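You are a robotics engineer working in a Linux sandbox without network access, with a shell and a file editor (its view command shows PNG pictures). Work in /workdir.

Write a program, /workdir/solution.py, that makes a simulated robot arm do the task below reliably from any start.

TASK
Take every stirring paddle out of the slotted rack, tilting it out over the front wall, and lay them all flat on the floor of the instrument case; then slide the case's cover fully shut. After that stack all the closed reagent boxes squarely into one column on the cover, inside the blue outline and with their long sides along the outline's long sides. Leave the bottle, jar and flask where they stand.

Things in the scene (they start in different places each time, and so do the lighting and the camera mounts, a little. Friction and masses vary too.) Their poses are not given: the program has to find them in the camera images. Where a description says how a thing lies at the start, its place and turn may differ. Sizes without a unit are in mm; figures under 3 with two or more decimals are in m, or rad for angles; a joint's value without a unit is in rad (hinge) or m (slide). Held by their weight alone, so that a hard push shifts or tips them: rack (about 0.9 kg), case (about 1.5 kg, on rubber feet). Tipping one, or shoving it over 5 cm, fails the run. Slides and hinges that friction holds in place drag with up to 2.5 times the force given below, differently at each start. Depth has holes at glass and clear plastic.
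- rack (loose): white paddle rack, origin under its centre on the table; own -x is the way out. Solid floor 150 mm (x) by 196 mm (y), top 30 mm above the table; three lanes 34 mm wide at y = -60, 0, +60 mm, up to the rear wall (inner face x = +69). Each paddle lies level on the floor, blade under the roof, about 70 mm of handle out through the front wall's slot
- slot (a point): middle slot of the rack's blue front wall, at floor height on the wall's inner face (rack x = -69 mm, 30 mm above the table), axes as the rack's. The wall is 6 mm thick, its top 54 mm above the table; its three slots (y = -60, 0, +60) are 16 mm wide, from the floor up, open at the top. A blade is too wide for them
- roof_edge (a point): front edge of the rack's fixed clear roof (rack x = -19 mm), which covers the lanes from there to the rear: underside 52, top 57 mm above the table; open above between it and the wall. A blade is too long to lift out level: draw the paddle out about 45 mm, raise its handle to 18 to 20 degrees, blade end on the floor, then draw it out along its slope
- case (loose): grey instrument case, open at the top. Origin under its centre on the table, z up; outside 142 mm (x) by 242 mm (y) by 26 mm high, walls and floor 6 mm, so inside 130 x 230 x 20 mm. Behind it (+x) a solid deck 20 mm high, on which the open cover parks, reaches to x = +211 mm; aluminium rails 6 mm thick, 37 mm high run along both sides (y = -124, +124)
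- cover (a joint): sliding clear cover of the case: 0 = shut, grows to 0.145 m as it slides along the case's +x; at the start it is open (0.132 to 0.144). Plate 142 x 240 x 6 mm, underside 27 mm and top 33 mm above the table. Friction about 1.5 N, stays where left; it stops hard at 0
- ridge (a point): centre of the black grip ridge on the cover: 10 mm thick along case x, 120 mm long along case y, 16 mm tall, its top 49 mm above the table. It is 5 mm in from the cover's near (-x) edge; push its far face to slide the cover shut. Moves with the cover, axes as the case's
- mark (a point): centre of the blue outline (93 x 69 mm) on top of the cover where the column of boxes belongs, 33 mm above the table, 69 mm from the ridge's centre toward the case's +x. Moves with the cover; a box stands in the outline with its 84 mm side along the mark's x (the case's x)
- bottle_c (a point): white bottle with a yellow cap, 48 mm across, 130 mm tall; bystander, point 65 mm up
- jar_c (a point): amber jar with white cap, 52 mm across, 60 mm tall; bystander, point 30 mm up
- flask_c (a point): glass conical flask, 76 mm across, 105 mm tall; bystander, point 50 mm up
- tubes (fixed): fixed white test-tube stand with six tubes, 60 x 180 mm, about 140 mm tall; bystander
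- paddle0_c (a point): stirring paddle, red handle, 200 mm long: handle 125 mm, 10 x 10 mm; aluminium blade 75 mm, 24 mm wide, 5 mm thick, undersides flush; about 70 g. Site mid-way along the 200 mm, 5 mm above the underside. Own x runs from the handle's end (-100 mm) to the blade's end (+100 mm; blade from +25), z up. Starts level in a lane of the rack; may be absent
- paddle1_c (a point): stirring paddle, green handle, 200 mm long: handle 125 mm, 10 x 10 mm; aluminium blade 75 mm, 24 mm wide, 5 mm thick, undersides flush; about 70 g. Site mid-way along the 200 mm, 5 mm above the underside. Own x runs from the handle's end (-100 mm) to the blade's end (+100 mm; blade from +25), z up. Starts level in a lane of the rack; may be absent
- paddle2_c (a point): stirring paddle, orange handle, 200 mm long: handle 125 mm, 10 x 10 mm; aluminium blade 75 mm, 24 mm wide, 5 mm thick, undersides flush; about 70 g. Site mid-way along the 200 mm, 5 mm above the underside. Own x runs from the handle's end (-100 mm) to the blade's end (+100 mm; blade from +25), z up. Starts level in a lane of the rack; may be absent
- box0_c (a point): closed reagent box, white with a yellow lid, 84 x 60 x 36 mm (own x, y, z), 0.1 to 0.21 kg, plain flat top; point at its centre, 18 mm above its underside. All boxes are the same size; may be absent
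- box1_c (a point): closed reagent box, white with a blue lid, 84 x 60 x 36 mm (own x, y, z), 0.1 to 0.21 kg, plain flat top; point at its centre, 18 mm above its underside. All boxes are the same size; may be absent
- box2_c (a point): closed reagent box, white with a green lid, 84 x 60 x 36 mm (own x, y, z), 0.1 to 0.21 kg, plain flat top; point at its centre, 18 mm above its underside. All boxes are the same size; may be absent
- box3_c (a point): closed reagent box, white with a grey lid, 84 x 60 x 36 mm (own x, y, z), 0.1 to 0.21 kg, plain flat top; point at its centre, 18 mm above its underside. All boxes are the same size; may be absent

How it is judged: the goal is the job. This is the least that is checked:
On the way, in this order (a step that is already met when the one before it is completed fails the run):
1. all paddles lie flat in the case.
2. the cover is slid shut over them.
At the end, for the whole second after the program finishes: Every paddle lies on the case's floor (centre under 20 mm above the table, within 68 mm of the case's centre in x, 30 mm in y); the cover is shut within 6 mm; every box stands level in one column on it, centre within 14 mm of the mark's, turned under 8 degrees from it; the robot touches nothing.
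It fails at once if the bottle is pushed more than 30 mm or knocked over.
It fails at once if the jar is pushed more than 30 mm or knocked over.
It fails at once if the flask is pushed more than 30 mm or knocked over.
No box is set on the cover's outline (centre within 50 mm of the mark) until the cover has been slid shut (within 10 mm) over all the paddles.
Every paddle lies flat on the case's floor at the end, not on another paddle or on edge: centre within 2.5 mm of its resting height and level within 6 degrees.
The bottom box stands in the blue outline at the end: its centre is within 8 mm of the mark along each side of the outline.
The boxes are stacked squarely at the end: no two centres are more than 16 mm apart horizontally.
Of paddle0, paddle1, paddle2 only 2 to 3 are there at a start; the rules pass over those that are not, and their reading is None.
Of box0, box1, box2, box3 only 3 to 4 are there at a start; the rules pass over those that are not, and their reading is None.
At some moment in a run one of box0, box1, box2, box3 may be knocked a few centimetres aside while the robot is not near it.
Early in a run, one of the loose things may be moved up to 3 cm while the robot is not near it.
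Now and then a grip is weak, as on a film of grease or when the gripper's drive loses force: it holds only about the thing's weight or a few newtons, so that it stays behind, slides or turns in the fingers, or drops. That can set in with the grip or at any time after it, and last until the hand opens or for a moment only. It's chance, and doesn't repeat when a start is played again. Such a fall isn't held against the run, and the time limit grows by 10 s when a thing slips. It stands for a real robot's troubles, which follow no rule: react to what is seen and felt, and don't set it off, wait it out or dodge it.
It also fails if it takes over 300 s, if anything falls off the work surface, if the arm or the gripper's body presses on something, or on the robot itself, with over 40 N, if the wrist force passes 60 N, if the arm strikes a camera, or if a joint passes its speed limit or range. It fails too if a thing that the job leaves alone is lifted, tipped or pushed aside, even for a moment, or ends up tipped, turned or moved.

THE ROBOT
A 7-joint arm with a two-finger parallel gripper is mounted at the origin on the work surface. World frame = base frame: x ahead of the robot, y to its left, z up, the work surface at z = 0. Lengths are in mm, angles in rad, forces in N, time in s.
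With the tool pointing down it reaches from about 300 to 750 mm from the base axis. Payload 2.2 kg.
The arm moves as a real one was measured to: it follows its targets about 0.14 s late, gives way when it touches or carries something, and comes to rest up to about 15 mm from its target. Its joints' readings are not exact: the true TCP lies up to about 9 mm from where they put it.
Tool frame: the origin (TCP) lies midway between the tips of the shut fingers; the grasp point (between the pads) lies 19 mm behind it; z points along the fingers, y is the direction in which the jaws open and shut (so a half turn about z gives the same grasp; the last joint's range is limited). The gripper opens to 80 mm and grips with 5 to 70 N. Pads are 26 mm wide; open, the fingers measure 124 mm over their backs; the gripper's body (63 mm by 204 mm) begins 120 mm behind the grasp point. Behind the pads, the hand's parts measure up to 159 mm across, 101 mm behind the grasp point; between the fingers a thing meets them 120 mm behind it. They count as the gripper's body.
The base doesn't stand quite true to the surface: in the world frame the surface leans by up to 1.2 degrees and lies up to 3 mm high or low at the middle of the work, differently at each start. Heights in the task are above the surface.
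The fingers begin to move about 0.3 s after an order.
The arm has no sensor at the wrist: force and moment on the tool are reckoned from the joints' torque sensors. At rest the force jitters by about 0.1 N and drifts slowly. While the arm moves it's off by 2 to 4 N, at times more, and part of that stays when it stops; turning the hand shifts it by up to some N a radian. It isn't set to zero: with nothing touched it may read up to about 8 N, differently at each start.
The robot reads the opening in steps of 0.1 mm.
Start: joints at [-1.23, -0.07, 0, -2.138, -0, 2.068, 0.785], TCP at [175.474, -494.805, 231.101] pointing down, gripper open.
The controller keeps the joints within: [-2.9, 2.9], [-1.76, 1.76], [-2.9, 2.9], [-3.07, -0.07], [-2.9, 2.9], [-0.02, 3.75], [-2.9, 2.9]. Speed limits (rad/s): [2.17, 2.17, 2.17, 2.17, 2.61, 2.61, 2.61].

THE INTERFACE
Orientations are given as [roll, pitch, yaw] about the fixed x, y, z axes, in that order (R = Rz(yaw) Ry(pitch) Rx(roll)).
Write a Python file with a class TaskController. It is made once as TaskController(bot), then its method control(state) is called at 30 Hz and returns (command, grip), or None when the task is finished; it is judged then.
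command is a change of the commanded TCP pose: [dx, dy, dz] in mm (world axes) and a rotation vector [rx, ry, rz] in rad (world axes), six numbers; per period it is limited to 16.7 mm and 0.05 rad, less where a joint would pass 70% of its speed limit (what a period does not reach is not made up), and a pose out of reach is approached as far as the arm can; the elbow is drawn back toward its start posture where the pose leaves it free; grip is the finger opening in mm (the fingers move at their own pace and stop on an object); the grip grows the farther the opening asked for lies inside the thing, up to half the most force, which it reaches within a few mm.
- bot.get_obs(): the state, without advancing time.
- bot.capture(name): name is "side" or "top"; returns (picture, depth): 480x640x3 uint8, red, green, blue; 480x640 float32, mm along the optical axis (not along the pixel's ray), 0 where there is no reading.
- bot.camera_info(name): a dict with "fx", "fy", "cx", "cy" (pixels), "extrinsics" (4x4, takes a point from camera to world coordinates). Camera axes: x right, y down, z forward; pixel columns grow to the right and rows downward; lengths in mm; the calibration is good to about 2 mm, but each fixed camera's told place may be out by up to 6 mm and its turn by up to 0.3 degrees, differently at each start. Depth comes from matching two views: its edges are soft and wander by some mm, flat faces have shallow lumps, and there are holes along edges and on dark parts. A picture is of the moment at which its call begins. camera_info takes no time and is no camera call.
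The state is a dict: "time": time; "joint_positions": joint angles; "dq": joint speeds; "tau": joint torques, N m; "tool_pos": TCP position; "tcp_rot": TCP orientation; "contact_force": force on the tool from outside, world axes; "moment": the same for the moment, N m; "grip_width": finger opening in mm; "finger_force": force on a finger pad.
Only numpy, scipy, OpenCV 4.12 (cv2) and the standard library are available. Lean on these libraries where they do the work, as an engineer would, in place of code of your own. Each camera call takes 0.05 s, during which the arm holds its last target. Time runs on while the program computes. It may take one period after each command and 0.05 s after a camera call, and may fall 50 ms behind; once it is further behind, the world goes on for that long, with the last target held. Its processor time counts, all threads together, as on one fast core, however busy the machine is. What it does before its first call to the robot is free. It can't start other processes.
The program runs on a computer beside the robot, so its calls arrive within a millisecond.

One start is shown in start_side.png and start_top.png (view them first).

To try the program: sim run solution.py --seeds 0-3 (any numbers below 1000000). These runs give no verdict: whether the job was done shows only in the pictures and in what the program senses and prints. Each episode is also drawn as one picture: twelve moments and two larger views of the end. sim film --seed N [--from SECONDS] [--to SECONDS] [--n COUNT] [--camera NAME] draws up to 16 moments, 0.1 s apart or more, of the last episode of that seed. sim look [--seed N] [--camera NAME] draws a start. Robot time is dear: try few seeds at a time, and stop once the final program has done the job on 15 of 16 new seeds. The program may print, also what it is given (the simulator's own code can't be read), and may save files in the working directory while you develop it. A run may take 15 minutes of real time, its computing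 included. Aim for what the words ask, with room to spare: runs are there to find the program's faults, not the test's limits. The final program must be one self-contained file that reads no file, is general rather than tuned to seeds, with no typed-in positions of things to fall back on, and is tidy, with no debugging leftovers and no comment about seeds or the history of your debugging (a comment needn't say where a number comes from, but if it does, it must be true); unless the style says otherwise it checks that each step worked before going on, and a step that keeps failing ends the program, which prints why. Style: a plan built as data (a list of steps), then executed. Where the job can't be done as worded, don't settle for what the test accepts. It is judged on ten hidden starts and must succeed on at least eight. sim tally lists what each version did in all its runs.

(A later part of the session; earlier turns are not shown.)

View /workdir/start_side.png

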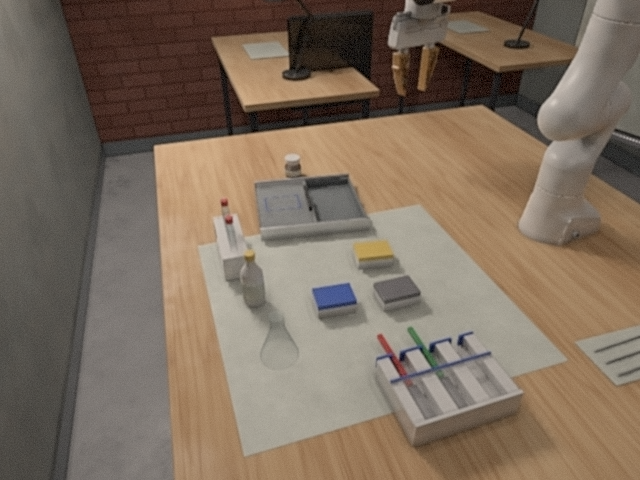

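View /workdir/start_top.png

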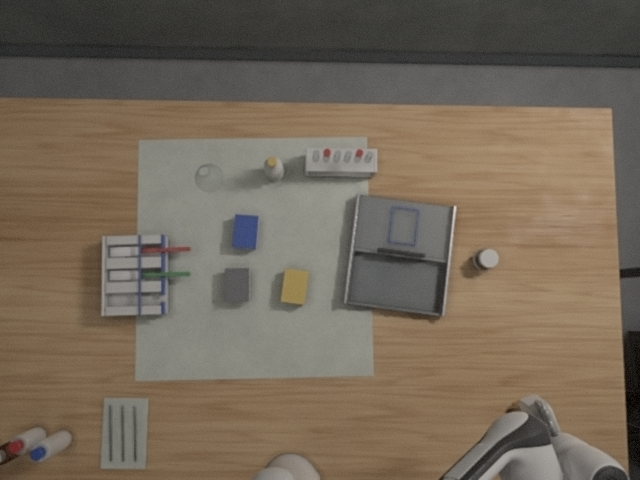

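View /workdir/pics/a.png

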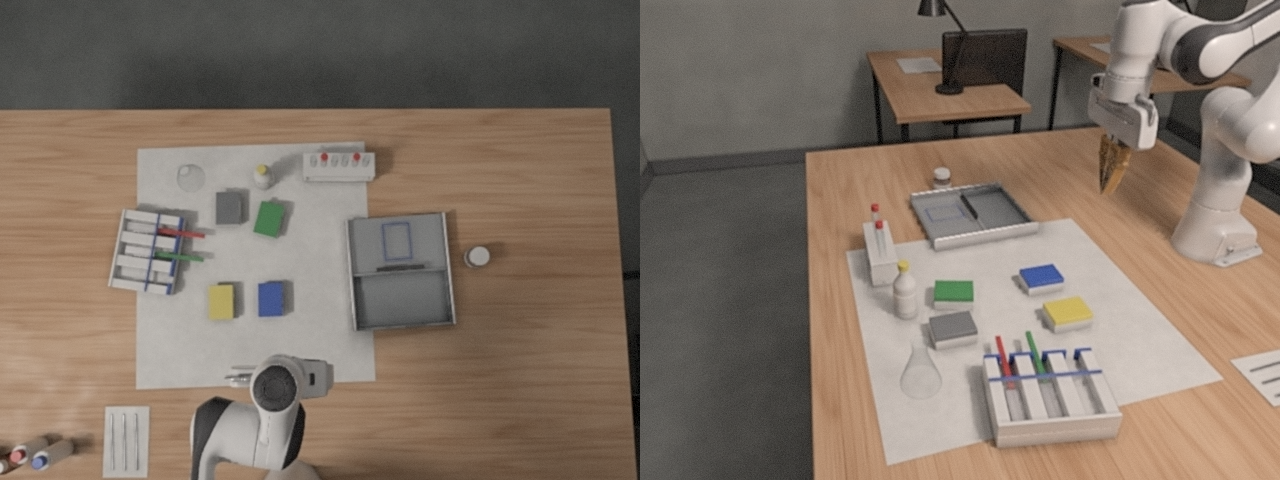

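```bash
cd /workdir; cat > dev/v4.py <<'E'
import pickle,numpy as np,cv2
from scipy.spatial.transform import Rotation as Rot
d=pickle.load(open('data/e1.pkl','rb'))
T=[]
for k,c,sx in((9,'side',1),(10,'side',1),(8,'side',1),(4,'top',1)):
    s=d['shots'][k];i=d[c+'_i'];E=np.linalg.inv(i['extrinsics'])
    R=Rot.from_euler('xyz',s['st']['tcp_rot']).as_matrix()
    z,y=np.mgrid[-135:25:.2,-50:50:.25*0.8]
    P=np.stack([0*y+13*sx,y,z],-1)@R.T+s['st']['tool_pos']; P=P@E[:3,:3].T+E[:3,3]
    im=cv2.remap(s[c][0],(i['fx']*P[...,0]/P[...,2]+i['cx']).astype('f'),(i['fy']*P[...,1]/P[...,2]+i['cy']).astype('f'),cv2.INTER_CUBIC)[...,::-1].copy()
    im[25::50,::4]=255; im[::4,::50]=255
    T.append(im)
cv2.imwrite('pics/a.png',np.hstack(T))
T=[]
for s in range(8):
    d=pickle.load(open(f'data/s{s}.pkl','rb'))
    im=np.mean([a for a,b in d['top']],0).astype('f')/255
    lab=cv2.cvtColor(im,cv2.COLOR_RGB2Lab)[150:350,100:480]
    T.append(np.hstack([np.clip(128+lab[...,1]*4,0,255),np.clip(128+lab[...,2]*3,0,255)]))
cv2.imwrite('pics/b.png',np.vstack([np.hstack(T[i:i+2]) for i in range(0,8,2)]))
E
python3 dev/v4.py
```

View /workdir/pics/a.png

View /workdir/pics/b.png

```text
[ WARN:0@0.941] global loadsave.cpp:1063 imwrite_ Unsupported depth image for selected encoder is fallbacked to CV_8U.
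```

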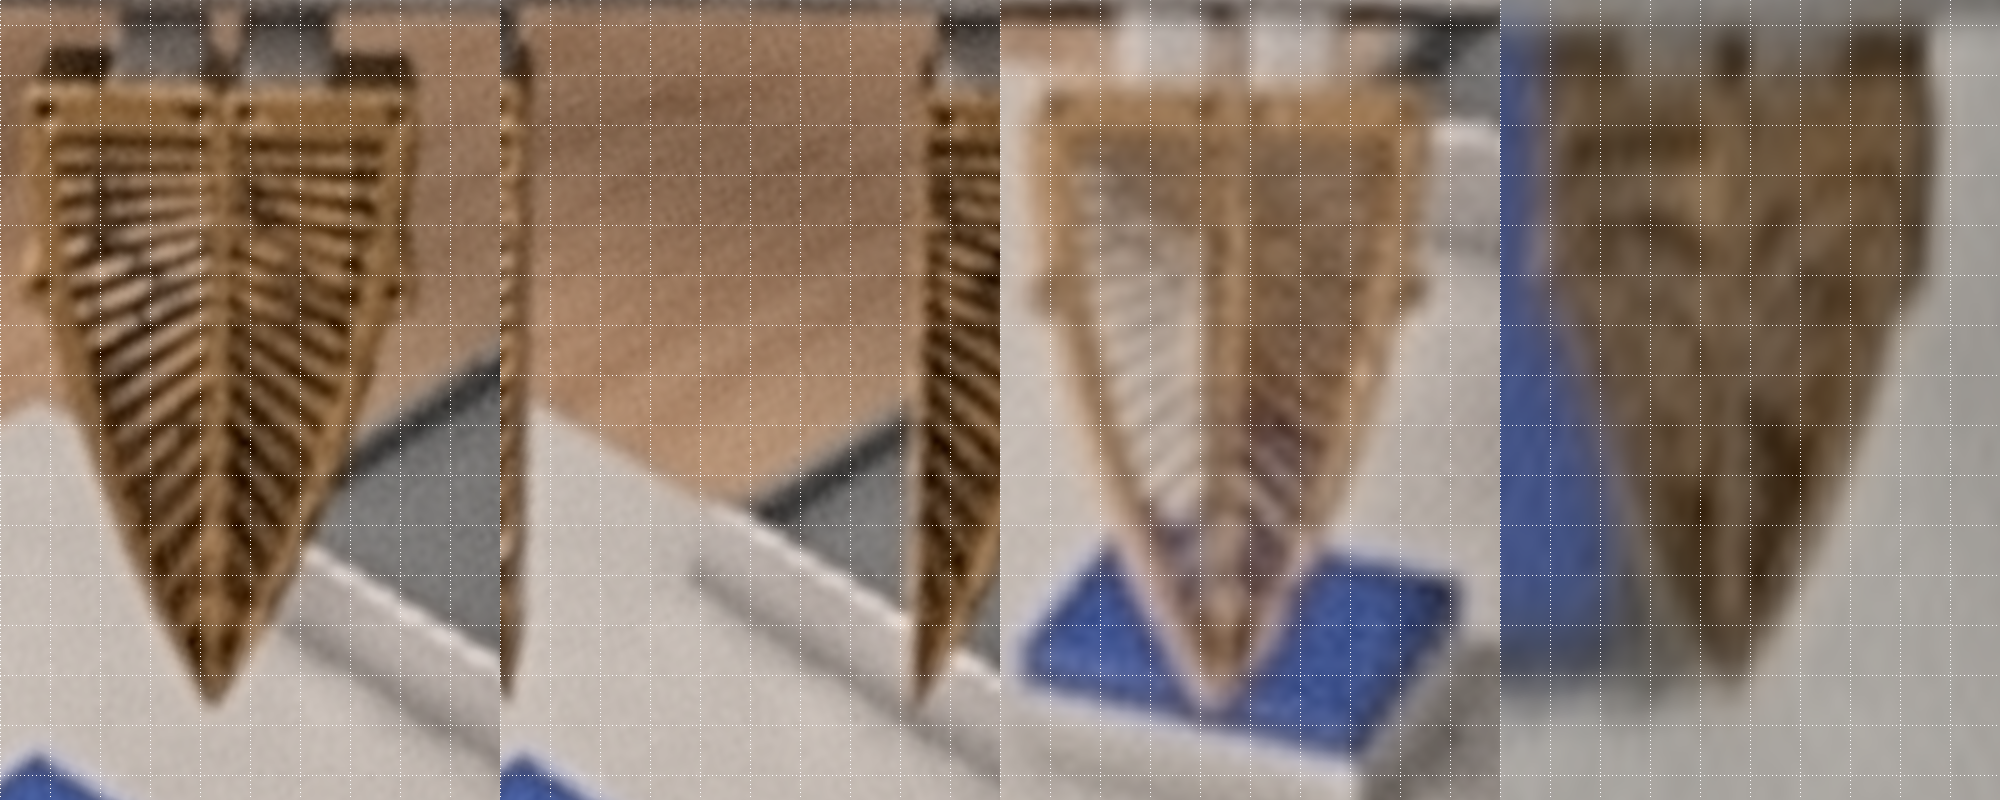

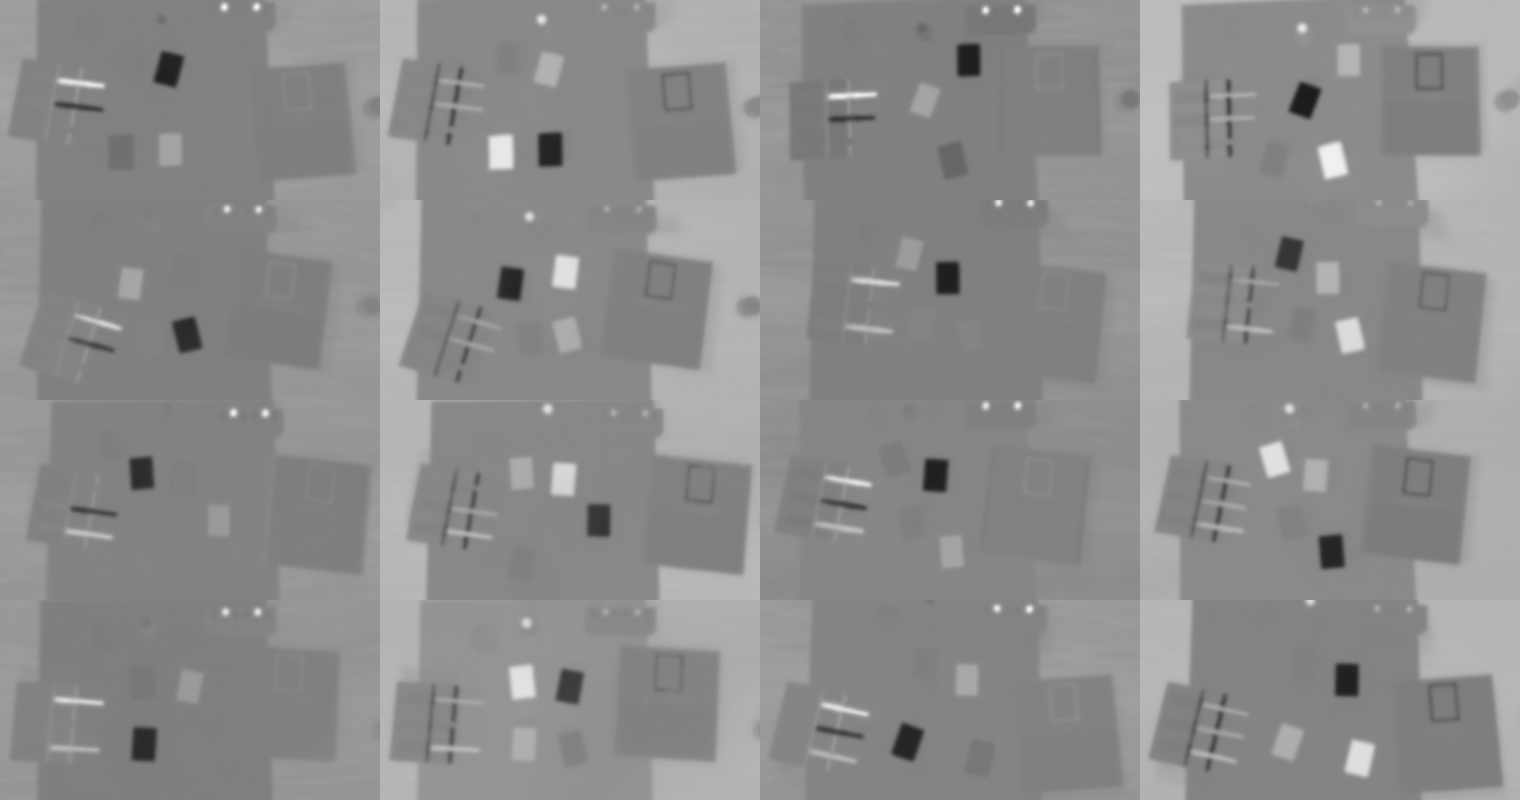

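```bash
cd /workdir; cat > dev/v5.py <<'E'
import pickle,numpy as np,cv2
np.set_printoptions(precision=0,suppress=True,linewidth=200)
T=[];C=[]
for s in range(8):
    d=pickle.load(open(f'data/s{s}.pkl','rb'));i=d['top_i'];E=i['extrinsics'];Ei=np.linalg.inv(E)
    im=np.mean([a for a,b in d['top']],0).astype('f')/255; D=np.array([b for a,b in d['top']])
    lab=cv2.cvtColor(im,cv2.COLOR_RGB2Lab)
    hole=cv2.morphologyEx((D.max(0)==0).astype(np.uint8),cv2.MORPH_OPEN,np.ones((2,2)))
    def rect(img,X,Y,h):
        P=np.stack([X,Y,0*X+h],-1)@Ei[:3,:3].T+Ei[:3,3]
        return cv2.remap(img,(i['fx']*P[...,0]/P[...,2]+i['cx']).astype('f'),(i['fy']*P[...,1]/P[...,2]+i['cy']).astype('f'),cv2.INTER_LINEAR)
    X,Y=np.mgrid[250:850:2.,-600:600:2.]
    hole=(D.max(0)==0).astype('f')
    for h,lo,hi in((57,12000,24000),(33,26000,45000)):
        m=(rect(hole,X,Y,h)>.5).astype(np.uint8)
        for c in cv2.findContours(m,cv2.RETR_EXTERNAL,cv2.CHAIN_APPROX_NONE)[0]:
            (cy,cx),(w,l),a=cv2.minAreaRect(c)
            if lo<w*l*4<hi:
                print(s,h,np.array([250+2*cx,-600+2*cy,2*w+2,2*l+2,a]))
                a=np.radians(90-a); 
                if w>l: a-=np.pi/2
                if h==57 and np.sin(a)<0 or h==33 and np.cos(a)<0: a+=np.pi
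                U,V=np.mgrid[-200:70:.4,-120:120:.4] if h==57 else np.mgrid[-230:100:.5,-150:150:.5]
                o=(rect(im,250+2*cx+U*np.cos(a)-V*np.sin(a),-600+2*cy+U*np.sin(a)+V*np.cos(a),h)*330).clip(0,255).astype(np.uint8)[...,::-1].copy()
                st=125 if h==57 else 100
                o[(0 if h==57 else 60)::st,::5]=(0,0,255);o[::5,(50 if h==57 else 0)::st]=(0,0,255)
                (T if h==57 else C).append(o)
    A=lab[150:330,100:230].reshape(-1,3)
    print('  wood',np.median(lab[130:400,480:560].reshape(-1,3),0),'red',A[np.argsort(-(A[:,1]-.7*abs(A[:,2])))[:40]].mean(0),'orange',A[np.argsort(-np.minimum(A[:,1]*1.2,A[:,2]-.3*A[:,1]))[:40]].mean(0),'green',A[np.argsort(A[:,1])[:40]].mean(0))
cv2.imwrite('pics/a.png',np.vstack([np.hstack(T[:3]),np.hstack(C[:3])]))
E
python3 dev/v5.py
```

View /workdir/pics/a.png

```text
0 57 [594. 395.  88. 201.   9.]
0 33 [ 604. -265.  146.  243.   87.]
  wood [46.  7. 16.] red [36. 23.  9.] orange [51.  9. 19.] green [ 44. -15.  11.]
1 57 [542. 380. 198.  87.  89.]
1 33 [ 651. -233.  242.  143.    1.]
  wood [46.  5. 18.] red [36. 24. 10.] orange [54.  7. 21.] green [ 44. -17.  12.]
2 57 [502. 357.  88. 201.  16.]
2 33 [ 642. -224.  244.  147.    8.]
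  wood [44.  6. 17.] red [34. 18.  8.] orange [49.  8. 20.] green [ 39. -13.  10.]
3 57 [555. 334.  87. 198.   3.]
3 33 [ 590. -235.  244.  147.    6.]
  wood [46.  5. 16.] red [33. 19.  7.] orange [46. 13. 17.] green [59. -1.  4.]
4 57 [573. 376.  86. 199.   9.]
4 33 [ 630. -309.  244.  146.    6.]
  wood [45.  6. 16.] red [35. 11.  6.] orange [44. 15. 16.] green [ 39. -14.  10.]
5 57 [594. 383.  89. 200.  11.]
5 33 [ 629. -215.  242.  145.    8.]
  wood [44.  3. 15.] red [33. 22.  8.] orange [48. 15. 15.] green [ 45. -15.  11.]
6 57 [533. 397.  90. 199.   3.]
6 33 [ 659. -249.  243.  144.    3.]
  wood [45.  6. 15.] red [34. 20.  9.] orange [50. 12. 18.] green [60. -2.  9.]
7 57 [512. 410.  88. 200.  10.]
7 33 [ 580. -260.  146.  243.   84.]
  wood [46.  6. 17.] red [29. 22.  7.] orange [42. 12. 15.] green [ 40. -15.  10.]
```

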